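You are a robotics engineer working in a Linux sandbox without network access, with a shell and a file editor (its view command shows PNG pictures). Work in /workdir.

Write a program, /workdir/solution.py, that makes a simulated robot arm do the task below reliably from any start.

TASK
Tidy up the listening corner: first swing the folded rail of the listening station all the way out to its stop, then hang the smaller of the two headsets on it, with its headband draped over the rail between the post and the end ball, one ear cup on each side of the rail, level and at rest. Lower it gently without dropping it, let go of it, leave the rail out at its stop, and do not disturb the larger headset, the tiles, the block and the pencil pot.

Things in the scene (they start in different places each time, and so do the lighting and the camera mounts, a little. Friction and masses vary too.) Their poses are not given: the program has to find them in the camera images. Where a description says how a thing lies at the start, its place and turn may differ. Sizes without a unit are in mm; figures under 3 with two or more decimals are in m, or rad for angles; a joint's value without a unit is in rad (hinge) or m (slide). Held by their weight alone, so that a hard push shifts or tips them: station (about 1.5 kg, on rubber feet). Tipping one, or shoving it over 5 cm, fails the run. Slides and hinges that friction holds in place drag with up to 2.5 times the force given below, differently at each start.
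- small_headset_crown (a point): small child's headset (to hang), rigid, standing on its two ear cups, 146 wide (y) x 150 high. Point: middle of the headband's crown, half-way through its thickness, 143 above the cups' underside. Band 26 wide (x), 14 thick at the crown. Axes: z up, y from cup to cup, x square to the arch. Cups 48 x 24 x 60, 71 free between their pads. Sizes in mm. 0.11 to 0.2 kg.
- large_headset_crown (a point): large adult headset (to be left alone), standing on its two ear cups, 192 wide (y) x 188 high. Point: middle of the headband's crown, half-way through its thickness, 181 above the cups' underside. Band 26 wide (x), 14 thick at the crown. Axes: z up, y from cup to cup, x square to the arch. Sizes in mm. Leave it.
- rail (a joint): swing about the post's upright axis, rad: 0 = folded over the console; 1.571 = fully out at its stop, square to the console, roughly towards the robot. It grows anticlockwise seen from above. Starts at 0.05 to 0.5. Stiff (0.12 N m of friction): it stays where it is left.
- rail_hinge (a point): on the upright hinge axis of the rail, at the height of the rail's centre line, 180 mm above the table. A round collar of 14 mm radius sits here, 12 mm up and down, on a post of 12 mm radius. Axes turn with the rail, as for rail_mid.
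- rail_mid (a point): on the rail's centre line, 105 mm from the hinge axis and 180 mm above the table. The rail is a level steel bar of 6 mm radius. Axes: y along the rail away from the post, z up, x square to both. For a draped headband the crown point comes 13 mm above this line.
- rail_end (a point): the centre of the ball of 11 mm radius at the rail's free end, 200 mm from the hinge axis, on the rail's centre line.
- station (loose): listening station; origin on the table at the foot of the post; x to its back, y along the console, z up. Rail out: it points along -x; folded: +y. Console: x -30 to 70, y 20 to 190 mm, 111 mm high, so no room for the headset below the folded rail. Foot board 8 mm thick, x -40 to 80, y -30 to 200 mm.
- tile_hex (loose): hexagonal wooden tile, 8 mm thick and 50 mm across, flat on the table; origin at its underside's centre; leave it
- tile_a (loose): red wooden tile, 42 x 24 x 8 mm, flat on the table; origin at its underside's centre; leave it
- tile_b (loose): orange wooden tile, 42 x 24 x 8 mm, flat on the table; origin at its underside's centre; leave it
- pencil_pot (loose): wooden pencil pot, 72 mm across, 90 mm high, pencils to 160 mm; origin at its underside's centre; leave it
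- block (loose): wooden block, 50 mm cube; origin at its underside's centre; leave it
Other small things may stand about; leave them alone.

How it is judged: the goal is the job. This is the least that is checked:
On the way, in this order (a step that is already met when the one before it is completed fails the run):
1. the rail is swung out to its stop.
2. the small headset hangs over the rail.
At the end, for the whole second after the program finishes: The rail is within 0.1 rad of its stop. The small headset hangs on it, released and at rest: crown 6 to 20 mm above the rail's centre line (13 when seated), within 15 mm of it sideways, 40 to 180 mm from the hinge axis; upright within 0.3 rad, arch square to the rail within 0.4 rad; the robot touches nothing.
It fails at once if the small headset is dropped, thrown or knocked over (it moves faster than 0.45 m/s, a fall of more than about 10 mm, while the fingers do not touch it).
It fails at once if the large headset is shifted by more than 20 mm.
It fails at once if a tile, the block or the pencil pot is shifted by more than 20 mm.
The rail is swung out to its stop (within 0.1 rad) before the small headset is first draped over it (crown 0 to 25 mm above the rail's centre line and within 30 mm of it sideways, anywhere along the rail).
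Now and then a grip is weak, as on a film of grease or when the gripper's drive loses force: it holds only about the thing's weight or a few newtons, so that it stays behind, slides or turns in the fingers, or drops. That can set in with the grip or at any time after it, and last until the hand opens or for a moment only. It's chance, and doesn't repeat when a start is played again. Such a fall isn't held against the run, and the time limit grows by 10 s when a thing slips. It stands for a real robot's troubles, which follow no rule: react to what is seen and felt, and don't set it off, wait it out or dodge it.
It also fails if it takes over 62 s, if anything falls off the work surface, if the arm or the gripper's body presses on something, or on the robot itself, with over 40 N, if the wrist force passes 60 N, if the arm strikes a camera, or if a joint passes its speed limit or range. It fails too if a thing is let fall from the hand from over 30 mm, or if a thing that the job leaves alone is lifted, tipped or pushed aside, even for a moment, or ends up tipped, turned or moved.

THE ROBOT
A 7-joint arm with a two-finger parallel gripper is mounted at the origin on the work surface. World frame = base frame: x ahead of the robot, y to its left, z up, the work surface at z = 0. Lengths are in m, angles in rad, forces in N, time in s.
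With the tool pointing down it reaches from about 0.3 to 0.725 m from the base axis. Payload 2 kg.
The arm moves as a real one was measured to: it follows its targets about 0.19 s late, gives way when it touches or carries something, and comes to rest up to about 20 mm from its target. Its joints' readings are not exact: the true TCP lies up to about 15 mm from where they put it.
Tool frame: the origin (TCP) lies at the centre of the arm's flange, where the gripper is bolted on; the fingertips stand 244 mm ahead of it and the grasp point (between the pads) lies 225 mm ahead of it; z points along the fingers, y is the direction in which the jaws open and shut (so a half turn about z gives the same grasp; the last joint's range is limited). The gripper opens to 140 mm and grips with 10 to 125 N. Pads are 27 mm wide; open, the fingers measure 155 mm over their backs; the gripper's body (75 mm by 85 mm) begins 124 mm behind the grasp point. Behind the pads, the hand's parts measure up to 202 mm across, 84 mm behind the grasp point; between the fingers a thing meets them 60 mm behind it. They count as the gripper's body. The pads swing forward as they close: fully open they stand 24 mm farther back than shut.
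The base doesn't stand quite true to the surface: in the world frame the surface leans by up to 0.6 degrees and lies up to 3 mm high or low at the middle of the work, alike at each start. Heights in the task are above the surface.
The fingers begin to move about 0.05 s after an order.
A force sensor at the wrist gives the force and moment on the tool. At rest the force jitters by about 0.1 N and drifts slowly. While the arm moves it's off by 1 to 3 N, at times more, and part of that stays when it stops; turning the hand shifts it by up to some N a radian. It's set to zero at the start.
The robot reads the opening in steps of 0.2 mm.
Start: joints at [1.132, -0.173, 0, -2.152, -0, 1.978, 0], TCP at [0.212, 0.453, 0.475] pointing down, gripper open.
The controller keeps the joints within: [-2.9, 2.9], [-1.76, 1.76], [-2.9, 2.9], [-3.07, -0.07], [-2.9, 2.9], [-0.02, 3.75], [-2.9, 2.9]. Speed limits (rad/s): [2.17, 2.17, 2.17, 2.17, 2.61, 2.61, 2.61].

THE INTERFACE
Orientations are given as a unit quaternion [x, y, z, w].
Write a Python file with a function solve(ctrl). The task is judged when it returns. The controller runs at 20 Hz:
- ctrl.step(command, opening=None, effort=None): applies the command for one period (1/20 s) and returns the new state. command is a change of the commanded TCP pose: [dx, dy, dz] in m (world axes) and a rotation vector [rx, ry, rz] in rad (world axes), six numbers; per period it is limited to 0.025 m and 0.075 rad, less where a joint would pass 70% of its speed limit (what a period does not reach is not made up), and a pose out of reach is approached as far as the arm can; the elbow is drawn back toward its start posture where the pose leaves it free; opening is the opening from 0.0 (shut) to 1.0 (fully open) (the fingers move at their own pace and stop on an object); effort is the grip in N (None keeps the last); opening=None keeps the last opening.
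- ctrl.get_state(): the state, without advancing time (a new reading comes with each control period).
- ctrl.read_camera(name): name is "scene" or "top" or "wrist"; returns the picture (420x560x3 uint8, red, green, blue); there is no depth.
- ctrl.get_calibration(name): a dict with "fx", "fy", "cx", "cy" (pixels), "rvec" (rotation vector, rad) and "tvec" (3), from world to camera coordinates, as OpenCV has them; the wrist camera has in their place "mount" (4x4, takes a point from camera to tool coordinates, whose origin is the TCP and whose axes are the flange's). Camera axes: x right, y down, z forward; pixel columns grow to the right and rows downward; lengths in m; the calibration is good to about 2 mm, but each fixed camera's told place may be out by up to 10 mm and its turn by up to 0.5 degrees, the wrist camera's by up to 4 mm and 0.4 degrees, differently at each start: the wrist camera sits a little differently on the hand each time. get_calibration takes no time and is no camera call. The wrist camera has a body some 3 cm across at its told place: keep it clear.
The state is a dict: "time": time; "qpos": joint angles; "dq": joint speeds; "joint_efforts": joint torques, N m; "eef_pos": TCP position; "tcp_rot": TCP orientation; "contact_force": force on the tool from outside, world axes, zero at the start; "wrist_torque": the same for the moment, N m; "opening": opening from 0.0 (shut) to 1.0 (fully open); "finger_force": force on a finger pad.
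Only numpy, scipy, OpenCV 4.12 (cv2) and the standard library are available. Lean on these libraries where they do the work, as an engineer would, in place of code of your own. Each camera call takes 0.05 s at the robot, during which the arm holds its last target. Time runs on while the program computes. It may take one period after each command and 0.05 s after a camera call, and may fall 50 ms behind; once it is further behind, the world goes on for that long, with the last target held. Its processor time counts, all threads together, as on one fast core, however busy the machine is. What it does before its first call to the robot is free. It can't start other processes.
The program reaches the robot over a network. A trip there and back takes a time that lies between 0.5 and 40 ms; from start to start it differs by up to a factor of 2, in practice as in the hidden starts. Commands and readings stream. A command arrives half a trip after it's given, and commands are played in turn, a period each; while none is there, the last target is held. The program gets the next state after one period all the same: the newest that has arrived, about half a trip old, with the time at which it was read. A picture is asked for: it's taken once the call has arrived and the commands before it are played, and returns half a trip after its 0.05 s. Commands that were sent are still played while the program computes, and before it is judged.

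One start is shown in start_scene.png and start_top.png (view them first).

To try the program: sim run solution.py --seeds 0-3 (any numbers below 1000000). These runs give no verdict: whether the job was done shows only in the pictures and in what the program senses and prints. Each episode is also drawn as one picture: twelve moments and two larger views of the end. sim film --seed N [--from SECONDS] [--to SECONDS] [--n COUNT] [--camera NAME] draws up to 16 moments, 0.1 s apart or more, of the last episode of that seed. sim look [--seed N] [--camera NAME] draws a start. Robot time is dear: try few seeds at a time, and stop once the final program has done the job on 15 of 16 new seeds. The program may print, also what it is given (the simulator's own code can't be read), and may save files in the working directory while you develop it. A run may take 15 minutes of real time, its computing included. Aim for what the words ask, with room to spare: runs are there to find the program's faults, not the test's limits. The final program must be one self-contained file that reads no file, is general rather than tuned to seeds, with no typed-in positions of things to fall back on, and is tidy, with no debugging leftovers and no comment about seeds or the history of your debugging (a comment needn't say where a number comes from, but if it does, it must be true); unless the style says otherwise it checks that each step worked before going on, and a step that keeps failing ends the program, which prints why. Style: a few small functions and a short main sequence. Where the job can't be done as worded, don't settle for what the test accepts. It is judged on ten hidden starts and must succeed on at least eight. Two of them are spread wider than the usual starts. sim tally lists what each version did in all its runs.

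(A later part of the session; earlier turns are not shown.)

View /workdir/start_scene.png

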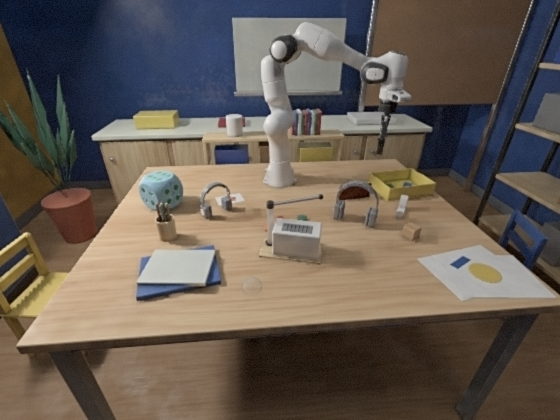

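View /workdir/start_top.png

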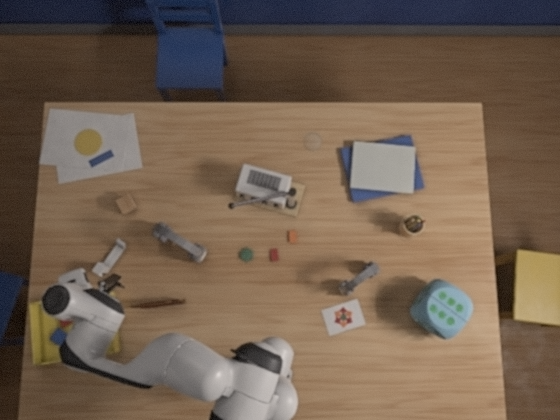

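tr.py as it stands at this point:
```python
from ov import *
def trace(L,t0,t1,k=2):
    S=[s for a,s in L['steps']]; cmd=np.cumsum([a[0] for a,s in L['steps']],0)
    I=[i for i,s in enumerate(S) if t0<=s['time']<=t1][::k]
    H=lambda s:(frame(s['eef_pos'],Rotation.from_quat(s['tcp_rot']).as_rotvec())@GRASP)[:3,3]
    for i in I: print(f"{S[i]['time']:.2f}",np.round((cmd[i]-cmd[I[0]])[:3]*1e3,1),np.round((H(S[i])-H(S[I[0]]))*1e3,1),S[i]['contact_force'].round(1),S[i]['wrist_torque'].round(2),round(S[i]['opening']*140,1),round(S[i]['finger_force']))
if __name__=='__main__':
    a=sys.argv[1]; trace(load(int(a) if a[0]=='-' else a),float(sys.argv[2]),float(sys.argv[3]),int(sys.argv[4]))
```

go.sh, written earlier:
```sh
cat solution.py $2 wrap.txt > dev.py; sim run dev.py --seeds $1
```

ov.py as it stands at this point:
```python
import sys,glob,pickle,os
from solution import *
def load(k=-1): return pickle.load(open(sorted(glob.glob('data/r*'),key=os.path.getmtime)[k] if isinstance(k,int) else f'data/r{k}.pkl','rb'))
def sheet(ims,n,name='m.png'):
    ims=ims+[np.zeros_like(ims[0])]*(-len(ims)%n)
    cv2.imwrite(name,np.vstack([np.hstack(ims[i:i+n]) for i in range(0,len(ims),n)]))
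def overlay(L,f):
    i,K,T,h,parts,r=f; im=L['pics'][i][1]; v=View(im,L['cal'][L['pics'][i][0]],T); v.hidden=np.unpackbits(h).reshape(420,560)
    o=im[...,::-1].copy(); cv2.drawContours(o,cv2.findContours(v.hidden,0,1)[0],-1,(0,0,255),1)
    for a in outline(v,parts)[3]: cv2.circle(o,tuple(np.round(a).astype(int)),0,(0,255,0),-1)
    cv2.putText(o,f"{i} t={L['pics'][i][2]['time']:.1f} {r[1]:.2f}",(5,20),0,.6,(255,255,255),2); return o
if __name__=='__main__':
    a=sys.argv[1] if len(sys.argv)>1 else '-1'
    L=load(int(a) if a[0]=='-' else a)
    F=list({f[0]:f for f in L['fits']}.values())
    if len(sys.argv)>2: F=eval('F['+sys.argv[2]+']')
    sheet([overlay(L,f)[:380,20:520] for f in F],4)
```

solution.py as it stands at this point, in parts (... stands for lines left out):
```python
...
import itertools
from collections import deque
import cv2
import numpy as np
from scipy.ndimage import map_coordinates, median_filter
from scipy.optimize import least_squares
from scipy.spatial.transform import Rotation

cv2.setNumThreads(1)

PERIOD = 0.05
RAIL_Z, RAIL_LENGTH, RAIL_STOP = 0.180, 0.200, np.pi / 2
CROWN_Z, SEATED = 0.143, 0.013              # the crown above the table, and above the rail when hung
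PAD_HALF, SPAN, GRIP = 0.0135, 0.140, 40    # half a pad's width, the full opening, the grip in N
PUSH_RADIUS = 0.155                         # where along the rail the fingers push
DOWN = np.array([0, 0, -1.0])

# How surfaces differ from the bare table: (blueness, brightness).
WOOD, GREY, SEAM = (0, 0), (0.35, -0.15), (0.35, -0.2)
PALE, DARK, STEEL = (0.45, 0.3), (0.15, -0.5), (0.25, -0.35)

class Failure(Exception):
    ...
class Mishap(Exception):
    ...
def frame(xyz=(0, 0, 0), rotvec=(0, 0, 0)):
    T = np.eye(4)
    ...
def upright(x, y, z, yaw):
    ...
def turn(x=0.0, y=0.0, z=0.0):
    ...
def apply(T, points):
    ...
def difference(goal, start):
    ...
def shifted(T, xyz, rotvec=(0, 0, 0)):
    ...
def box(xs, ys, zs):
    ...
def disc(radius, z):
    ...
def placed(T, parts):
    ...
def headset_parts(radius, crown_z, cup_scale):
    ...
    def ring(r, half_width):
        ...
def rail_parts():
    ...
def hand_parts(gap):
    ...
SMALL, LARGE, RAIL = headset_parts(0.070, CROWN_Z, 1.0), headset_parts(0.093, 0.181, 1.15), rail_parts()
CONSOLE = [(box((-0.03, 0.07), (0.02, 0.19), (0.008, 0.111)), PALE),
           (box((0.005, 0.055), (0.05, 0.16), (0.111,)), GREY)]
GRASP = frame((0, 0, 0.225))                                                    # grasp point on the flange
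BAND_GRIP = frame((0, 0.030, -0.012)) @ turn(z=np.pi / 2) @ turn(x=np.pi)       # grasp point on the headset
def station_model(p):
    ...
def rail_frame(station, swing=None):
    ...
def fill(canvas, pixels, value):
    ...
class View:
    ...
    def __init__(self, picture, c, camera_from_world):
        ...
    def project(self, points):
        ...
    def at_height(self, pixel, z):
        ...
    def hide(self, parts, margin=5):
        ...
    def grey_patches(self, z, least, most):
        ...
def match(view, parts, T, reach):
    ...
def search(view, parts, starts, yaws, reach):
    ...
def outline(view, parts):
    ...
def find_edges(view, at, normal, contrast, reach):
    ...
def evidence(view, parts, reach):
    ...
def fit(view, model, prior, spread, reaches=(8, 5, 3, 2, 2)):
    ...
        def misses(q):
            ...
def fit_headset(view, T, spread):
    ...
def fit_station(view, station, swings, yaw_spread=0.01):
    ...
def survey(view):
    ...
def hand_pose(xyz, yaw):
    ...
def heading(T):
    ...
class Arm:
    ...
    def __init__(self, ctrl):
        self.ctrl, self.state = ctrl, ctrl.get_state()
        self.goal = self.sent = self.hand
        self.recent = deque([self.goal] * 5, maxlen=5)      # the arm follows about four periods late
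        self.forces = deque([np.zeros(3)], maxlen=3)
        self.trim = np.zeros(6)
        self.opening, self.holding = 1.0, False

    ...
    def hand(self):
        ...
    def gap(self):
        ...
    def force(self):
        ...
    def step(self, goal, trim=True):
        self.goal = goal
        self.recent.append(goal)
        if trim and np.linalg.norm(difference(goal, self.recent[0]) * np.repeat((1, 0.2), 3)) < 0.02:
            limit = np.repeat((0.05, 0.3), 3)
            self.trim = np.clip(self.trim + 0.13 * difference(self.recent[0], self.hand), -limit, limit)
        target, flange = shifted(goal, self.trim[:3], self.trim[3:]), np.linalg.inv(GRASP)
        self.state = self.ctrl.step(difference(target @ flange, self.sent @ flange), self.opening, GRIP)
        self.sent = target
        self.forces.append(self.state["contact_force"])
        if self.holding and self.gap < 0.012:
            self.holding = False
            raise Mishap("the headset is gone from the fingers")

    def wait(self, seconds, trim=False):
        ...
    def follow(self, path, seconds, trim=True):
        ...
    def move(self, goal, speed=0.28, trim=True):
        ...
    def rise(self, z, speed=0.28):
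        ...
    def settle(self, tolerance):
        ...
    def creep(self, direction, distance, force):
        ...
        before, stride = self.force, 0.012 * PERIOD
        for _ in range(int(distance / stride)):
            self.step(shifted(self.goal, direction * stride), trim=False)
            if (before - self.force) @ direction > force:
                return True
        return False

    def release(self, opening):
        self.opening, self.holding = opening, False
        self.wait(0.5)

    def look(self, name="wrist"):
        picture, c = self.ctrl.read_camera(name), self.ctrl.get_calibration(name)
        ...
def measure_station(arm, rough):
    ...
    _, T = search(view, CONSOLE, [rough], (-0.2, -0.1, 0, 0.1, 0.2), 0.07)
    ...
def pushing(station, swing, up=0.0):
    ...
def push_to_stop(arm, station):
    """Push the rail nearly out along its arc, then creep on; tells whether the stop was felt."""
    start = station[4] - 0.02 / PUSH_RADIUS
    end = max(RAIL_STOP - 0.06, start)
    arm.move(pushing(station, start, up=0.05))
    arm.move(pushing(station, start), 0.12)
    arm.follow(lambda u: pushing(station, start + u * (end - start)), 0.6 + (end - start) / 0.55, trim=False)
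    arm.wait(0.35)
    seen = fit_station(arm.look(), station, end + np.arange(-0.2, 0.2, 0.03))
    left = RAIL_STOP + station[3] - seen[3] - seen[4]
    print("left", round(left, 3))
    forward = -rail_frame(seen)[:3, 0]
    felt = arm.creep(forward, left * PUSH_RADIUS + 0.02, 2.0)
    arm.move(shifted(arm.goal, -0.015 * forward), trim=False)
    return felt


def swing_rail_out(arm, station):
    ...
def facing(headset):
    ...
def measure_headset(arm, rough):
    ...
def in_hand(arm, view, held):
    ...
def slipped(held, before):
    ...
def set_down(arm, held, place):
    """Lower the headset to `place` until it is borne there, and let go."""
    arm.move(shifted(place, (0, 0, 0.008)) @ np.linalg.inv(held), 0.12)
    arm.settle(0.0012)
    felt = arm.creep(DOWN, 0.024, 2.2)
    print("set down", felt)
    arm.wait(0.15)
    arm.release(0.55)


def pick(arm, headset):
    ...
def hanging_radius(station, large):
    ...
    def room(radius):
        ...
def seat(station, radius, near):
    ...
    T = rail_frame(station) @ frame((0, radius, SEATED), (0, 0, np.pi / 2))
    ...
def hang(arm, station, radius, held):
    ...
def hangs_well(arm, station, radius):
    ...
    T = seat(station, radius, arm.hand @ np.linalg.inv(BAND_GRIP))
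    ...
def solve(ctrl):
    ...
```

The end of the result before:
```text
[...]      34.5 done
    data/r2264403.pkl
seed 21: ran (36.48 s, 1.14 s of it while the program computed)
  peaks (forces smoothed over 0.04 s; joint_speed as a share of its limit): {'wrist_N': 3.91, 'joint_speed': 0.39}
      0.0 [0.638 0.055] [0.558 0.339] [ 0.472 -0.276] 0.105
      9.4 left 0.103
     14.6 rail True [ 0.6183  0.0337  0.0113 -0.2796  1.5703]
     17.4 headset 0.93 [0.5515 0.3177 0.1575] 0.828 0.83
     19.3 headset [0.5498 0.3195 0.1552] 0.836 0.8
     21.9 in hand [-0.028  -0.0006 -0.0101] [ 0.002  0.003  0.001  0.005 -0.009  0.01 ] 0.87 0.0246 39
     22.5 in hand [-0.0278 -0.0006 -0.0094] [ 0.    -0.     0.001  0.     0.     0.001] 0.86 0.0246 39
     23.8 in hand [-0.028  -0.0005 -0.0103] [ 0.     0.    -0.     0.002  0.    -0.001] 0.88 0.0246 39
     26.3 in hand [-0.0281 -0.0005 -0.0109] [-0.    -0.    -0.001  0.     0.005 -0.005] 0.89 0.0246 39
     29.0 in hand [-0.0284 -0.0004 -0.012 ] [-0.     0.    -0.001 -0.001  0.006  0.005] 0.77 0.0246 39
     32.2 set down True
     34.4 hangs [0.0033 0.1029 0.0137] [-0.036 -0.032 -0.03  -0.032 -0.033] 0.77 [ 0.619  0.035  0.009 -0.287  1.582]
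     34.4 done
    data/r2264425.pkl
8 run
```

```bash
cd /workdir; grep 'station \[' o.txt; python3 tr.py 2263838 7.9 12.6 2; python3 tr.py 2264403 9.0 12 2
```

```text
      4.2 station [0.5662 0.0136 0.006  0.0501 0.3525]
     29.4 station [0.5683 0.0098 0.0069 0.0615 1.5817]
      4.2 station [ 0.5375  0.0088  0.0088 -0.3216  0.3266]
     28.9 station [ 0.5449  0.0065  0.0099 -0.2563  1.5874]
      4.7 station [ 0.6784 -0.0256  0.0098 -0.1822  0.3485]
     31.6 station [ 0.6771 -0.0301  0.0098 -0.1768  1.5842]
      4.5 station [ 0.562  -0.1213  0.0086 -0.1763  0.1631]
     29.9 station [ 0.5667 -0.1225  0.0081 -0.171   1.5815]
      4.4 station [ 0.5453 -0.0523  0.009  -0.3024  0.4998]
     30.8 station [ 0.5449 -0.0574  0.0091 -0.2949  1.5818]
      4.8 station [ 0.6206 -0.1072  0.0061 -0.3095  0.2037]
     30.5 station [ 0.6215 -0.1077  0.0072 -0.3099  1.5851]
      4.4 station [ 0.5176 -0.0707  0.0041 -0.1016  0.251 ]
     29.3 station [ 0.5182 -0.0703  0.0077 -0.0751  1.584 ]
      4.5 station [ 0.6173  0.0401  0.0082 -0.2942  0.351 ]
     29.0 station [ 0.6196  0.0376  0.0094 -0.2835  1.582 ]
7.92 [0. 0. 0.] [0. 0. 0.] [ 2.7  0.1 -0.4] [ 0.15 -0.76  0.02] 0.0 1
8.03 [-5.4 -5.9  0. ] [-7.4 -6.1  0.1] [ 2.1  1.1 -0.6] [ 0.19 -0.75  0.03] 0.0 1
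8.12 [-10.1 -11.6   0. ] [-13.9 -12.1   0.1] [ 1.7  1.3 -0.8] [ 0.21 -0.74  0.01] 0.0 1
8.22 [-14.  -16.8   0. ] [-19.6 -17.9   0.3] [ 2.4  0.8 -0.4] [ 0.23 -0.74  0.01] 0.0 1
8.32 [-17.2 -21.5   0. ] [-24.6 -23.2   0.5] [ 1.6  1.  -0.9] [ 0.24 -0.73  0.02] 0.0 1
8.43 [-19.8 -25.5   0. ] [-28.9 -28.    0.6] [ 1.8  0.7 -0.7] [ 0.27 -0.72  0.02] 0.0 1
8.53 [-21.7 -28.7   0. ] [-32.4 -32.4   0.8] [ 1.8  0.5 -0.4] [ 0.27 -0.7   0.02] 0.0 1
8.62 [-23.  -30.9   0. ] [-35.3 -36.2   0.9] [ 1.8  1.6 -0.3] [ 0.27 -0.7   0.02] 0.0 1
8.72 [-23.6 -32.    0. ] [-37.5 -39.2   1. ] [ 2.1  1.4 -0.4] [ 0.27 -0.69  0.01] 0.0 1
8.82 [-23.7 -32.2   0. ] [-39.2 -41.3   1.1] [ 1.8  1.2 -0.4] [ 0.28 -0.68  0.02] 0.0 1
8.93 [-23.7 -32.2   0. ] [-40.2 -42.6   1.2] [ 1.7  1.1 -0.3] [ 0.28 -0.67  0.01] 0.0 1
9.03 [-23.7 -32.2   0. ] [-40.7 -43.4   1.2] [ 1.9  1.  -0.2] [ 0.3  -0.67  0.02] 0.0 1
9.12 [-23.7 -32.2   0. ] [-40.9 -43.9   1.2] [1.5 1.5 0.3] [ 0.39 -0.46  0.  ] 0.0 1
9.38 [-24.2 -33.3   0. ] [-41.1 -44.4   1.2] [1.2 1.6 0.3] [ 0.42 -0.4   0.  ] 0.0 1
9.48 [-24.6 -34.4   0. ] [-41.2 -44.7   1.2] [0.8 1.7 0.8] [ 0.49 -0.3  -0.  ] 0.0 1
9.58 [-25.1 -35.5   0. ] [-41.4 -45.3   1.1] [0.4 1.8 0.9] [ 0.51 -0.2  -0.  ] 0.0 1
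9.68 [-25.5 -36.6   0. ] [-41.9 -46.3   1.1] [0.2 2.  0.4] [ 0.52 -0.2   0.  ] 0.0 1
9.78 [-26.  -37.7   0. ] [-42.3 -47.5   1.1] [0.1 1.9 0.7] [ 0.55 -0.13  0.  ] -0.0 1
9.88 [-26.5 -38.8   0. ] [-42.8 -48.7   1.1] [0.1 2.  0.9] [ 0.56 -0.1   0.  ] -0.0 1
9.98 [-26.9 -39.9   0. ] [-43.3 -50.    1. ] [0.3 2.3 1.2] [ 0.57 -0.07  0.  ] -0.0 1
10.08 [-27.4 -41.    0. ] [-43.8 -51.2   1. ] [-0.   2.4  1.6] [ 0.59 -0.04 -0.  ] -0.0 1
10.18 [-27.8 -42.2   0. ] [-44.3 -52.4   1. ] [-0.1  2.5  1.3] [ 0.59 -0.01  0.  ] -0.0 1
10.28 [-28.3 -43.3   0. ] [-44.7 -53.6   1. ] [-0.3  2.5  1.4] [ 0.61  0.03 -0.  ] -0.0 1
10.38 [-28.8 -44.4   0. ] [-45.1 -54.9   0.9] [-0.5  2.4  1.2] [ 0.61  0.05 -0.01] -0.0 1
10.48 [-29.2 -45.5   0. ] [-45.6 -56.1   0.9] [-0.2  2.4  1.1] [ 0.61  0.07 -0.02] -0.0 1
10.58 [-29.7 -46.6   0. ] [-46.  -57.3   0.9] [-0.3  2.4  1.3] [ 0.62  0.09 -0.01] -0.0 1
10.68 [-30.1 -47.7   0. ] [-46.4 -58.5   0.9] [-0.3  2.2  1. ] [ 0.63  0.11 -0.01] -0.0 1
10.78 [-30.6 -48.8   0. ] [-46.8 -59.7   0.8] [-0.4  3.   1.1] [ 0.84  0.07 -0.  ] -0.0 1
10.88 [-31.1 -49.9   0. ] [-47.  -60.5   1. ] [ 0.8  3.  -0.1] [ 0.87 -0.35  0.01] -0.0 2
10.98 [-31.5 -51.    0. ] [-47.  -61.4   0.9] [0.6 3.4 0. ] [ 0.92 -0.35  0.02] -0.0 2
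11.08 [-32.  -52.1   0. ] [-47.  -62.5   0.9] [0.7 3.2 0.2] [ 0.92 -0.38  0.01] -0.0 2
11.18 [-32.4 -53.2   0. ] [-47.1 -63.7   0.9] [1.1 2.9 0.1] [ 0.91 -0.48  0.02] 0.0 2
11.28 [-32.9 -54.3   0. ] [-47.2 -65.1   0.9] [1.4 2.8 0.2] [ 0.9  -0.55  0.03] 0.0 2
11.38 [-33.4 -55.5   0. ] [-47.4 -66.4   0.9] [ 1.9  2.3 -0.5] [ 0.89 -0.61  0.02] 0.0 2
11.48 [-33.8 -56.6   0. ] [-47.5 -67.8   0.9] [ 2.   2.6 -0.5] [ 0.87 -0.67  0.02] 0.0 2
11.58 [-34.3 -57.7   0. ] [-47.7 -69.1   0.9] [ 2.3  2.7 -0.3] [ 0.86 -0.72  0.02] 0.0 2
11.68 [-34.7 -58.8   0. ] [-47.9 -70.3   0.9] [ 2.3  2.6 -0.5] [ 0.86 -0.77  0.02] 0.0 2
11.78 [-35.2 -59.9   0. ] [-48.2 -71.6   0.9] [ 2.8  2.7 -0.6] [ 0.85 -0.8   0.02] 0.0 2
11.88 [-35.  -59.4   0. ] [-48.4 -72.8   0.9] [ 2.6  2.5 -0.5] [ 0.85 -0.84  0.03] 0.0 2
11.98 [-32.6 -53.5   0. ] [-48.7 -74.    0.9] [ 2.2  2.5 -0.6] [ 0.8  -0.85  0.03] 0.0 2
12.08 [-30.1 -47.6   0. ] [-48.8 -74.    0.9] [ 1.2  0.7 -0.2] [ 0.28 -0.48  0.02] 0.0 1
12.18 [-28.8 -46.9   1.6] [-49.1 -72.6   1. ] [ 0.1 -0.9  0.6] [-0.06  0.02  0.  ] 0.0 0
12.28 [-26.5 -46.8  11.1] [-49.6 -69.6   1.1] [-0.3  0.4  0.4] [0.   0.03 0.01] 0.0 0
12.38 [-25.2 -46.7  25.4] [-49.8 -67.8   1.3] [-0.2  0.2 -0. ] [0.   0.03 0.  ] 0.0 0
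12.48 [-25.2 -46.7  40.4] [-49.7 -67.5   4.5] [ 0.   0.  -1.1] [-0.02  0.06 -0.  ] 0.0 0
12.58 [-25.2 -46.7  52.4] [-48.6 -67.6  14.1] [-0.3  0.2 -0.1] [-0.02  0.01  0.01] 0.0 0
9.01 [0. 0. 0.] [0. 0. 0.] [ 0.1  1.6 -1.1] [ 0.42 -0.14 -0.01] 0.0 1
9.11 [-0.  -0.2  0. ] [-1.  -2.6 -0. ] [ 0.1  1.5 -0.8] [ 0.43 -0.09 -0.01] 0.0 1
9.21 [-0.  -0.2  0. ] [-1.7 -4.6 -0.1] [-0.4  2.  -0.6] [ 0.44 -0.02 -0.01] 0.0 1
9.31 [-0.  -0.2  0. ] [-2.1 -6.1 -0.1] [-0.7  2.  -0.1] [ 0.46  0.03 -0.02] 0.0 1
9.41 [-0.  -0.2  0. ] [-2.5 -7.3 -0.1] [-0.4  1.9  0.4] [ 0.46  0.05 -0.03] 0.0 1
9.59 [-0.3 -1.3  0. ] [-2.9 -9.  -0.2] [-0.2  1.7 -0.2] [ 0.47  0.02 -0.01] 0.0 1
9.69 [-0.5 -2.5  0. ] [-3.  -9.6 -0.2] [-0.2  1.9 -0.4] [ 0.51  0.03 -0.02] 0.0 1
9.79 [-0.8 -3.7  0. ] [ -3.3 -10.9  -0.2] [-1.1  2.   0. ] [ 0.53  0.16 -0.02] 0.0 1
9.89 [-1.  -4.9  0. ] [ -3.7 -12.7  -0.3] [-1.1  1.8 -0. ] [ 0.54  0.2  -0.02] 0.0 1
9.99 [-1.3 -6.   0. ] [ -4.1 -14.4  -0.3] [-1.   1.9 -0. ] [ 0.54  0.2  -0.02] -0.0 1
10.09 [-1.5 -7.2  0. ] [ -4.4 -15.8  -0.3] [-1.   1.8 -0.2] [ 0.55  0.2  -0.01] -0.0 1
10.19 [-1.8 -8.4  0. ] [ -4.6 -17.1  -0.3] [-1.   2.2 -0.4] [ 0.55  0.18 -0.01] -0.0 1
10.29 [-2.  -9.6  0. ] [ -4.9 -18.3  -0.3] [-0.7  1.8 -0.4] [ 0.54  0.16 -0.01] -0.0 1
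10.39 [ -2.3 -10.7   0. ] [ -5.1 -19.5  -0.3] [-0.7  1.9  0.1] [ 0.54  0.13 -0.  ] -0.0 1
10.49 [ -2.5 -11.9   0. ] [ -5.3 -20.7  -0.2] [-0.8  1.8 -0.3] [ 0.54  0.11 -0.  ] -0.0 1
10.59 [ -2.8 -13.1   0. ] [ -5.6 -22.   -0.2] [-0.6  1.6 -0.4] [ 0.52  0.08 -0.01] -0.0 1
10.69 [ -3.  -14.2   0. ] [ -5.8 -23.2  -0.2] [-0.6  2.  -0.6] [ 0.53  0.04 -0.  ] -0.0 1
10.79 [ -3.3 -15.4   0. ] [ -6.  -24.4  -0.2] [-0.5  1.9 -0.6] [ 0.51 -0.   -0.  ] -0.0 1
10.89 [ -3.5 -16.6   0. ] [ -6.2 -25.6  -0.2] [-0.6  1.9 -0.7] [ 0.51 -0.05 -0.  ] -0.0 1
10.99 [ -3.7 -17.8   0. ] [ -6.4 -26.9  -0.2] [-0.4  1.8 -1. ] [ 0.5 -0.1  0. ] 0.0 1
11.09 [ -4.  -18.9   0. ] [ -6.6 -28.1  -0.2] [-0.6  1.3 -1. ] [ 0.5  -0.15 -0.01] 0.0 1
11.19 [ -4.2 -20.1   0. ] [ -6.8 -29.3  -0.1] [-0.1  1.6 -0.9] [ 0.5  -0.22 -0.  ] 0.0 1
11.29 [ -4.5 -21.3   0. ] [ -6.9 -29.6  -0.1] [ 0.3  2.5 -1.4] [ 0.78 -0.4  -0.  ] 0.0 1
11.39 [ -4.7 -22.5   0. ] [ -7.  -29.6  -0. ] [ 1.   2.8 -1.8] [ 0.9  -0.55  0.01] 0.0 2
11.49 [ -5.  -23.6   0. ] [ -7.1 -29.7  -0. ] [ 1.6  3.5 -2.2] [ 1.05 -0.68  0.  ] 0.0 2
11.59 [ -5.2 -24.8   0. ] [ -7.1 -30.1   0. ] [ 1.8  3.3 -2.4] [ 0.99 -0.74  0.02] 0.0 2
11.69 [ -5.5 -26.    0. ] [ -7.3 -31.2   0.1] [ 2.3  3.7 -2.4] [ 0.98 -0.8   0.02] 0.0 2
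11.79 [ -4.7 -22.2   0. ] [ -7.4 -32.5   0.2] [ 2.2  3.5 -2.8] [ 0.98 -0.83  0.02] 0.0 2
11.89 [ -3.2 -15.1   0. ] [ -7.5 -33.2   0.2] [ 1.7  2.7 -2.3] [ 0.82 -0.73  0.01] 0.0 1
11.99 [ -2.4 -11.3   0. ] [ -7.4 -32.7   0.4] [-1.  -0.2  0. ] [-0.08  0.03 -0.  ] 0.0 0
```

```bash
cd /workdir; cat > t6.py <<'E'
from ov import *
for f in sorted(glob.glob('data/r*'))[1:]:
    L=pickle.load(open(f,'rb')); t0=[t for t,a in L['marks'] if a[0]=='left'][0]
    st=[a for t,a in L['marks'] if a[0]=='station'][0][1]
    ax=np.cross(DOWN,rail_frame(st,RAIL_STOP-.04)[:3,0])
    S=[s for a,s in L['steps'] if t0-.4<s['time']<t0+3]; x=np.array([s['wrist_torque']@ax for s in S]); d=x[6:]-x[:-6]
    k=np.argmax(d>.15); print(f, 'level',x[8].round(2),'hit at',round(S[k+6]['time']-t0,2),'max before',d[:max(k-2,1)].max().round(2),'then',d[k:k+5].round(2),'peak',x.max().round(2))
E
python3 t6.py
```

```text
Traceback (most recent call last):
  File "/workdir/t6.py", line 3, in <module>
    L=pickle.load(open(f,'rb')); t0=[t for t,a in L['marks'] if a[0]=='left'][0]
                                                                ^^^^^^^^^^^^
ValueError: The truth value of an array with more than one element is ambiguous. Use a.any() or a.all()
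```

```bash
cd /workdir; sed -i "s/if a\[0\]==/if str(a[0])==/g" t6.py; python3 t6.py
```

```text
data/r2262962.pkl level 0.34 hit at 2.78 max before 0.04 then [0.59 0.44 0.33 0.46 0.51] peak 1.01
data/r2262973.pkl level 0.27 hit at 2.23 max before 0.03 then [0.71 0.45 0.43 0.63 0.7 ] peak 1.09
data/r2263013.pkl level 0.22 hit at 2.68 max before 0.05 then [0.43 0.57 0.61 0.62 0.63] peak 0.97
data/r2263019.pkl level 0.26 hit at 2.28 max before 0.04 then [0.58 0.53 0.42 0.58 0.67] peak 1.01
data/r2263752.pkl level 0.34 hit at 1.53 max before 0.05 then [0.34 0.3  0.36 0.43 0.51] peak 1.17
data/r2263778.pkl level 0.25 hit at 1.69 max before 0.06 then [0.33 0.31 0.37 0.44 0.49] peak 1.21
data/r2263782.pkl level 0.18 hit at 2.17 max before 0.03 then [0.26 0.65 0.69 0.66 0.68] peak 0.98
data/r2263838.pkl level 0.54 hit at 1.66 max before 0.04 then [0.21 0.44 0.39 0.46 0.44] peak 1.09
data/r2264384.pkl level 0.41 hit at 1.79 max before 0.04 then [0.36 0.46 0.55 0.62 0.7 ] peak 1.17
data/r2264402.pkl level 0.38 hit at 1.74 max before 0.04 then [0.74 0.19 0.38 0.77 0.64] peak 1.23
data/r2264403.pkl level 0.46 hit at 1.83 max before 0.06 then [0.36 0.31 0.38 0.46 0.54] peak 1.14
data/r2264425.pkl level 0.39 hit at 2.21 max before 0.04 then [0.56 0.59 0.61 0.66 0.69] peak 1.15
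```

```bash
cd /workdir; python3 - <<'E'
s=open('solution.py').read()
s=s.replace('''        self.forces = deque([np.zeros(3)], maxlen=3)
''','''        self.forces, self.moments = deque([np.zeros(3)], maxlen=3), deque([np.zeros(3)], maxlen=7)
''')
s=s.replace('''        self.forces.append(self.state["contact_force"])
''','''        self.forces.append(self.state["contact_force"])
        self.moments.append(self.state["wrist_torque"])
''')
a=s.index("    def creep"); b=s.index("    def release")
s=s[:a]+'''    def creep(self, direction, distance, touched, recoil):
        """Advance slowly until touched(), then take back `recoil` of the command. Tells whether it touched."""
        stride = 0.012 * PERIOD
        for _ in range(int(distance / stride)):
            self.step(shifted(self.goal, direction * stride), trim=False)
            if touched():
                self.step(shifted(self.goal, -direction * recoil), trim=False)
                return True
        return False

'''+s[b:]
a=s.index("    forward = -rail_frame(seen)"); b=s.index("    return felt")
s=s[:a]+'''    # The station slides under a push little above the rail's drag, so the stop is told by the
    # sudden rise of the moment at the wrist, which is far less noisy than the force.
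    forward = -rail_frame(seen, seen[4] + left / 2)[:3, 0]
    axis = np.cross(forward, DOWN)
    felt = arm.creep(forward, left * PUSH_RADIUS + 0.01, lambda: (arm.moments[-1] - arm.moments[0]) @ axis > 0.15, 0.008)
    arm.move(shifted(arm.goal, -0.01 * forward), trim=False)
'''+s[b:]
s=s.replace('''    felt = arm.creep(DOWN, 0.024, 2.2)
''','''    before = arm.force[2]
    felt = arm.creep(DOWN, 0.024, lambda: arm.force[2] - before > 2.2, 0.001)
''').replace("PUSH_RADIUS = 0.155 ","PUSH_RADIUS = 0.162 ")
open('solution.py','w').write(s)
E
cat > inj_drop.txt <<'E'

_step = Arm.step
_inj = dict(n=0, left=0, at=None)
def _s(self, goal, trim=True):
    if _inj['at'] is None: _inj['at'] = AT[int(self.ctrl.get_calibration('top')['cx']*1000) % len(AT)]
    if self.holding: _inj['n'] += 1
    if self.holding and _inj['n'] == _inj['at']:
        _inj['left'] = 4; print('INJECT', _inj['at'], self.hand[:3,3].round(3))
    keep = self.opening
    if _inj['left']: _inj['left'] -= 1; self.opening = 0.2
    try: _step(self, goal, trim)
    finally: self.opening = keep
Arm.step = _s
AT = [22, 28, 45, 55, 65, 75]
E
cat > inj_stop.txt <<'E'
_mh = measure_headset
def measure_headset(arm, r):
    if _inj['n']: raise Failure('test over')
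    return _mh(arm, r)
E
cat inj_drop.txt inj_stop.txt > i.txt; sh go.sh 22-27 i.txt > o.txt; grep -v -e 'in hand' -e headset.\\[ -e drawn -e printed o.txt | cut -c1-130
python3 - <<'E'
from ov import *
ims=[]
for k in range(-6,0):
    L=load(k); ims+=[L['pics'][-3][1][...,::-1],cv2.resize(L['pics'][-2][1][130:340,140:420,::-1],(560,420))]
sheet(ims,4)
E
```

View /workdir/m.png

```text
seed 22: ran (26.87 s, 0.89 s of it while the program computed)
  peaks (forces smoothed over 0.04 s; joint_speed as a share of its limit): {'wrist_N': 3.69, 'joint_speed': 0.38}
      0.0 [ 0.664 -0.019] [ 0.45  -0.389] [0.449 0.3  ] 0.105
      4.8 station [ 0.67   -0.0267  0.0055 -0.0379  0.2739]
      9.7 left 0.114
     14.8 rail True [ 0.6675 -0.0292  0.0071 -0.0334  1.5773]
     17.6 headset 0.96 [ 0.4491 -0.3985  0.1462] -0.862 0.9
     23.8 INJECT 28 [ 0.475 -0.377  0.269]
     24.2 MISHAP the headset is gone from the fingers
     25.3 stopped: test over
    data/r2266008.pkl
seed 23: ran (28.02 s, 1.05 s of it while the program computed)
  peaks (forces smoothed over 0.04 s; joint_speed as a share of its limit): {'wrist_N': 3.25, 'joint_speed': 0.49}
      0.0 [0.693 0.031] [ 0.397 -0.249] [0.414 0.295] 0.105
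      4.9 station [ 0.6924  0.0361  0.0122 -0.289   0.3638]
      9.8 left 0.135
     15.4 rail True [ 0.692   0.0301  0.014  -0.2751  1.5749]
     18.9 headset 0.95 [ 0.3998 -0.2532  0.1525] -2.142 0.8
     25.1 INJECT 28 [ 0.425 -0.268  0.274]
     25.4 MISHAP the headset is gone from the fingers
     26.5 stopped: test over
    data/r2266011.pkl
seed 24: ran (26.21 s, 1.07 s of it while the program computed)
  peaks (forces smoothed over 0.04 s; joint_speed as a share of its limit): {'wrist_N': 3.63, 'joint_speed': 0.6}
      0.0 [ 0.562 -0.081] [0.485 0.24 ] [ 0.438 -0.279] 0.105
      4.7 station [ 0.5641 -0.1039  0.004  -0.1055  0.3173]
      9.6 left 0.057
     13.8 rail True [ 0.5718 -0.1063  0.0056 -0.0985  1.5787]
     16.9 headset 0.94 [0.4981 0.2168 0.1498] -1.495 0.89
     23.2 INJECT 28 [0.526 0.22  0.269]
     23.6 MISHAP the headset is gone from the fingers
     24.6 stopped: test over
    data/r2265982.pkl
seed 25: ran (26.88 s, 0.9 s of it while the program computed)
  peaks (forces smoothed over 0.04 s; joint_speed as a share of its limit): {'wrist_N': 2.9, 'joint_speed': 0.39}
      0.0 [ 0.647 -0.068] [0.482 0.191] [ 0.411 -0.282] 0.105
      4.9 station [ 0.6684 -0.0855  0.0046 -0.1652  0.0646]
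     10.2 left 0.091
     15.0 rail True [ 0.673  -0.0832 -0.002  -0.1565  1.5756]
     17.6 headset 0.94 [0.5065 0.1913 0.1505] 0.216 0.88
     23.8 INJECT 28 [0.498 0.221 0.27 ]
     24.2 MISHAP the headset is gone from the fingers
     25.3 stopped: test over
    data/r2266000.pkl
seed 26: ran (31.14 s, 0.74 s of it while the program computed)
  peaks (forces smoothed over 0.04 s; joint_speed as a share of its limit): {'wrist_N': 3.37, 'joint_speed': 0.38}
      0.0 [ 0.673 -0.112] [ 0.324 -0.37 ] [0.426 0.306] 0.105
      4.8 station [ 0.6956 -0.1255  0.0076 -0.0228  0.4329]
      9.4 left 0.091
     14.3 rail True [ 0.6938 -0.1237  0.008  -0.0163  1.5822]
     18.9 headset 0.93 [ 0.3355 -0.3908  0.1469] -2.948 0.79
     25.1 INJECT 28 [ 0.344 -0.428  0.141]
     26.9 set down True
     27.6 MISHAP the headset slipped in the fingers
     29.6 stopped: test over
    data/r2266679.pkl
seed 27: ran (47.76 s, 0.75 s of it while the program computed)
  peaks (forces smoothed over 0.04 s; joint_speed as a share of its limit): {'wrist_N': 4.93, 'joint_speed': 0.7}
      0.0 [ 0.612 -0.032] [ 0.461 -0.418] [0.457 0.266] 0.105
      4.5 station [ 0.6122 -0.0308  0.0061 -0.1874  0.4824]
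      9.2 left 0.088
     13.9 rail True [ 0.6105 -0.0362  0.0073 -0.1774  1.5734]
     19.1 headset 0.35 [ 0.4512 -0.411   0.1384] 2.836 0.61
     23.7 MISHAP the fingers missed the band
     27.8 headset 0.62 [ 0.4521 -0.4027  0.1557] 2.809 0.62
     32.4 MISHAP the fingers missed the band
     39.4 headset 0.48 [ 0.4509 -0.4253  0.1315] -0.377 0.55
     44.1 MISHAP the fingers missed the band
     46.2 stopped: the headset could not be hung
    data/r2266709.pkl
6 run
Traceback (most recent call last):
  File "<stdin>", line 4, in <module>
  File "/workdir/ov.py", line 3, in load
    def load(k=-1): return pickle.load(open(sorted(glob.glob('data/r*'),key=os.path.getmtime)[k] if isinstance(k,int) else f'data/r{k}.pkl','rb'))
                           ~~~~~~~~~~~^^^^^^^^^^^^^^^^^^^^^^^^^^^^^^^^^^^^^^^^^^^^^^^^^^^^^^^^^^^^^^^^^^^^^^^^^^^^^^^^^^^^^^^^^^^^^^^^^^^^^^^^^^^^
ModuleNotFoundError: No module named 'program'
```

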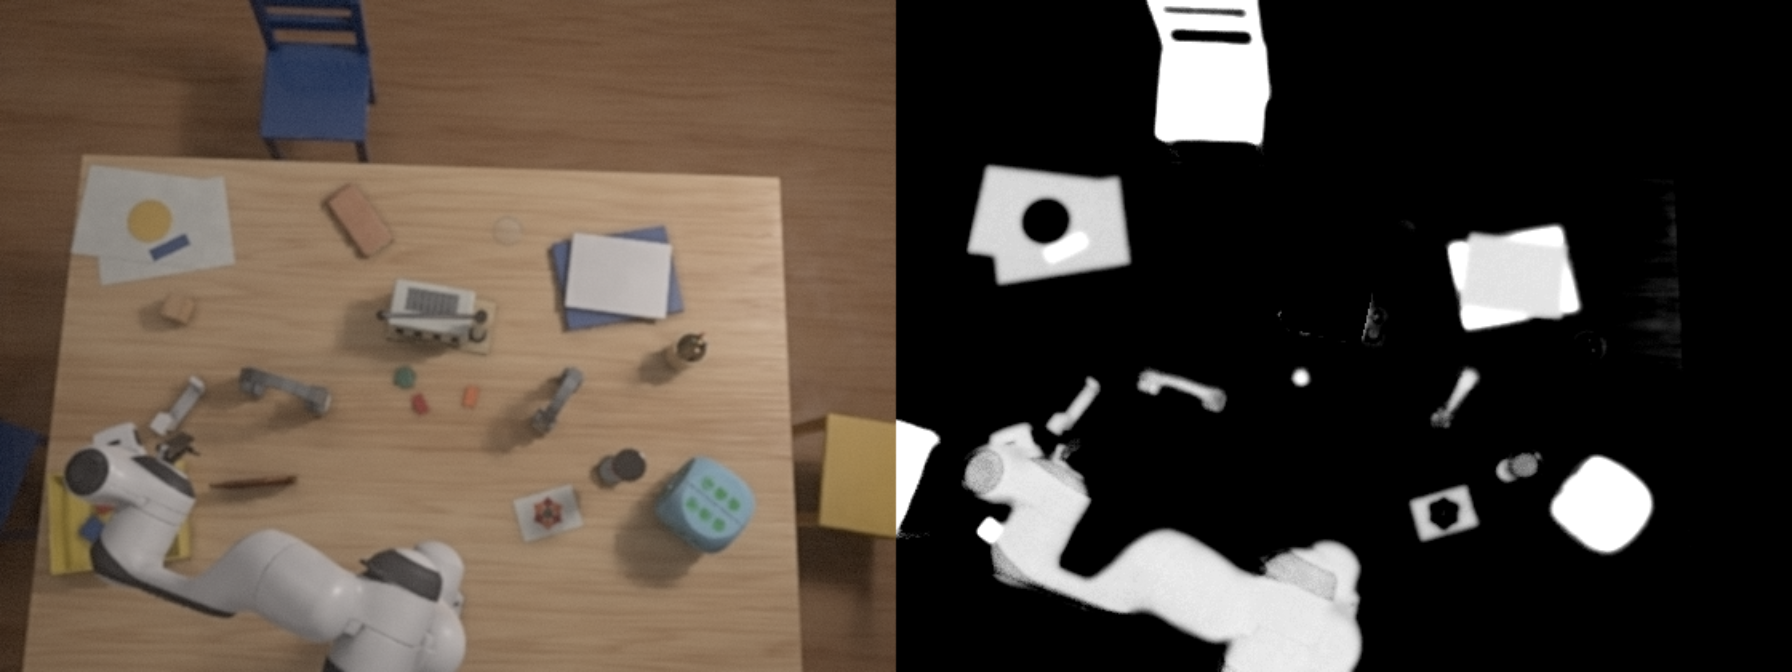

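```bash
cd /workdir; sed -i "s/^from solution import \*/from solution import *\nimport solution; sys.modules['program']=solution/" ov.py; grep -A22 'seed 26:' o.txt | grep 'in hand'; python3 - <<'E'
from ov import *
ims=[]
for k in ('2266008','2266011','2265982','2266000'):
    L=load(k); ims+=[L['pics'][-3][1][...,::-1]]
L=load('2266679'); ims+=[overlay(L,f) for f in list({f[0]:f for f in L['fits']}.values())[-3:]]+[L['pics'][-3][1][...,::-1]]
L=load('2266709'); ims+=[L['pics'][0][1][...,::-1]]+[overlay(L,f) for f in list({f[0]:f for f in L['fits']}.values())[3:5]]+[L['pics'][6][1][...,::-1]]
sheet(ims,4)
E
python3 tr.py 2266679 23.3 27.8 2
```

View /workdir/m.png

```text
     23.6 in hand [-0.0352  0.0007 -0.0121] [-0.001 -0.002  0.001  0.002  0.013  0.001] 0.8 0.0244 39
     24.2 in hand [-0.0363  0.0008 -0.0063] [-0.001  0.     0.006  0.     0.147  0.006] 0.81 0.0244 39
23.31 [0. 0. 0.] [0. 0. 0.] [-0.6  0.1 -2.1] [0.09 0.14 0.01] 24.4 39
23.41 [0. 0. 0.] [-0. -0.  0.] [-0.1 -0.2 -1.7] [0.11 0.07 0.02] 24.4 39
23.51 [0. 0. 0.] [-0. -0.  0.] [-0.5 -0.1 -1.2] [0.1  0.11 0.02] 24.4 39
23.69 [-0.2  0.2  1.1] [-0. -0.  0.] [-0.2 -0.1 -1.3] [0.08 0.12 0.02] 24.4 39
23.79 [-0.6  0.7  8. ] [-0. -0.  0.] [-0.4 -0.  -1.6] [0.09 0.12 0.02] 24.4 39
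23.89 [-1.1  1.1 16.4] [-0.   0.   0.1] [-0.4  0.1 -2. ] [0.08 0.11 0.01] 24.4 39
23.99 [-1.5  1.5 21.8] [-0.6  0.9  2.1] [-0.5  0.2 -2.7] [0.11 0.1  0.01] 24.4 39
24.09 [-1.5  1.5 21.8] [-1.   1.8  7.6] [-0.1  0.3 -1.9] [0.1  0.1  0.01] 24.4 39
24.19 [-1.5  1.5 21.8] [-1.1  2.1 14.3] [ 0.4 -0.2 -1.3] [0.06 0.07 0.  ] 24.4 39
24.38 [ 0.8 -7.8 19. ] [-1.3  2.3 19.8] [-0.   0.2 -0.8] [ 0.09  0.11 -0.01] 24.4 39
24.48 [  5.4 -25.2  12.2] [-2.7  3.4 19.8] [ 0.1  0.1 -1.8] [ 0.04 -0.06  0.  ] 24.4 39
24.57 [  7.9 -34.6   8. ] [-8.   6.9 20.2] [-0.4  0.8 -1.3] [0.07 0.12 0.01] 24.4 39
24.68 [  9.7 -39.4   5.6] [-11.    8.7  19.9] [-0.6  0.1 -1.7] [-0.    0.06  0.01] 24.4 39
24.77 [ 12.3 -45.1   2.2] [-10.7   4.7  17.2] [-1.1 -0.7 -1. ] [-0.25  0.08  0.03] 24.4 39
24.88 [ 14.3 -48.2  -0.3] [-8.7 -0.4 13.3] [-0.8 -0.6 -0.3] [-0.32  0.11  0.05] 24.4 39
24.98 [ 15.7 -48.9  -1.5] [-6.  -3.8  9.4] [-0.3 -0.9 -0.6] [-0.35  0.1   0.04] 24.4 39
25.07 [ 16.3 -47.9  -1.7] [-3.  -5.7  6. ] [-0.5 -0.7 -0.7] [-0.38  0.07  0.03] 24.4 39
25.18 [ 16.1 -45.9  -0.9] [-0.2 -6.3  3.7] [-0.8  0.5 -0.6] [-0.29  0.04  0.01] 26.4 0
25.27 [ 15.3 -43.4   0.5] [ 2.2 -5.8  3.1] [-1.  -0.1 -0.1] [-0.35  0.13  0.04] 28.0 0
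25.38 [ 14.1 -40.9   1.9] [ 4.  -5.3  3.7] [-0.4 -0.1  0.5] [-0.33  0.23 -0.07] 25.8 8
25.48 [ 12.6 -38.6   3.2] [ 5.2 -4.6  3.9] [-0.5 -0.1 -1.1] [-0.39  0.02  0.02] 24.2 40
25.57 [ 10.8 -36.5   4.5] [ 5.9 -4.   3.9] [-0.1  0.1 -1.4] [-0.39  0.02  0.02] 24.2 39
25.68 [  8.9 -34.4   5.7] [ 6.3 -3.7  4.1] [ 0.   0.2 -1.9] [-0.41 -0.02 -0.  ] 24.2 39
25.77 [  6.9 -32.4   6.9] [ 6.4 -3.6  4.8] [ 0.1 -0.3 -2. ] [-0.44 -0.05  0.  ] 24.2 39
25.88 [  6.  -31.5   6.8] [ 5.5 -2.9  6. ] [ 0.1 -0.  -2. ] [-0.44 -0.04 -0.01] 24.2 39
25.98 [  6.  -31.5   5.6] [ 3.9 -1.4  7.5] [-0.4  0.2 -1.9] [-0.41  0.    0.  ] 24.2 39
26.07 [  6.  -31.5   4.4] [2.3 0.1 8.6] [-0.4  0.1 -1.6] [-0.4   0.01  0.  ] 24.2 39
26.18 [  6.  -31.5   3.2] [1.3 1.4 8.8] [ 0.   0.3 -1.4] [-0.39  0.01 -0.  ] 24.2 39
26.27 [  6.  -31.5   2. ] [0.6 2.5 7.9] [-0.2  0.1 -1.9] [-0.44 -0.02 -0.  ] 24.2 39
26.38 [  6.  -31.5   0.8] [-0.1  3.5  6.9] [-0.3 -0.1 -1.8] [-0.42 -0.01  0.01] 24.2 39
26.48 [  6.  -31.5  -0.4] [-0.5  4.2  6. ] [-0.4  0.  -1.3] [-0.4   0.    0.01] 24.2 39
26.57 [  6.  -31.5  -1.6] [-0.8  4.5  5.2] [ 0.1 -0.2 -1.5] [-0.42 -0.01  0.01] 24.2 39
26.68 [  6.  -31.5  -2.8] [-0.9  4.7  4.3] [ 0.1  0.2 -1.3] [-0.42 -0.01 -0.  ] 24.2 39
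26.77 [  6.  -31.5  -4. ] [-1.1  4.9  3.7] [-0.7  0.4  1. ] [-0.22  0.14  0.02] 24.2 40
26.88 [  6.  -31.5  -5.2] [-1.   4.9  3.7] [-0.2  0.5  0.7] [-0.18  0.12  0.01] 24.2 40
26.98 [  6.  -31.5  -4.2] [-1.1  4.9  3.7] [-0.3  0.3  1.6] [-0.11  0.17  0.02] 24.2 40
27.07 [  6.  -31.5  -4.2] [-1.1  4.9  3.7] [-0.6  0.6  1.6] [-0.1   0.17  0.03] 24.2 40
27.18 [  6.  -31.5  -4.2] [-1.1  4.8  3.6] [0.2 0.2 0.1] [-0.24 -0.02 -0.01] 26.7 0
27.27 [  6.  -31.5  -4.2] [-1.   4.8  3.3] [0.1 0.3 0.2] [-0.24 -0.   -0.02] 50.8 0
27.38 [  6.  -31.5  -4.2] [-0.8  4.8  3.2] [-0.1  0.2  0.4] [-0.26  0.03 -0.01] 75.2 0
27.48 [  6.  -31.5  -4.2] [-0.7  4.8  3.2] [-0.   0.2  0. ] [-0.26  0.03 -0.01] 77.1 0
27.57 [  6.  -31.5  -4.2] [-0.7  4.8  3.2] [-0.1  0.3  0.1] [-0.26  0.03 -0.01] 77.1 0
27.68 [  6.  -31.5  -4.2] [-0.7  4.8  3.2] [-0.   0.5  0. ] [-0.26  0.03 -0.01] 77.1 0
27.77 [  6.  -31.5  -4.2] [-0.7  4.8  3.2] [0.1 0.3 0.2] [-0.27  0.03 -0.01] 77.1 0
```

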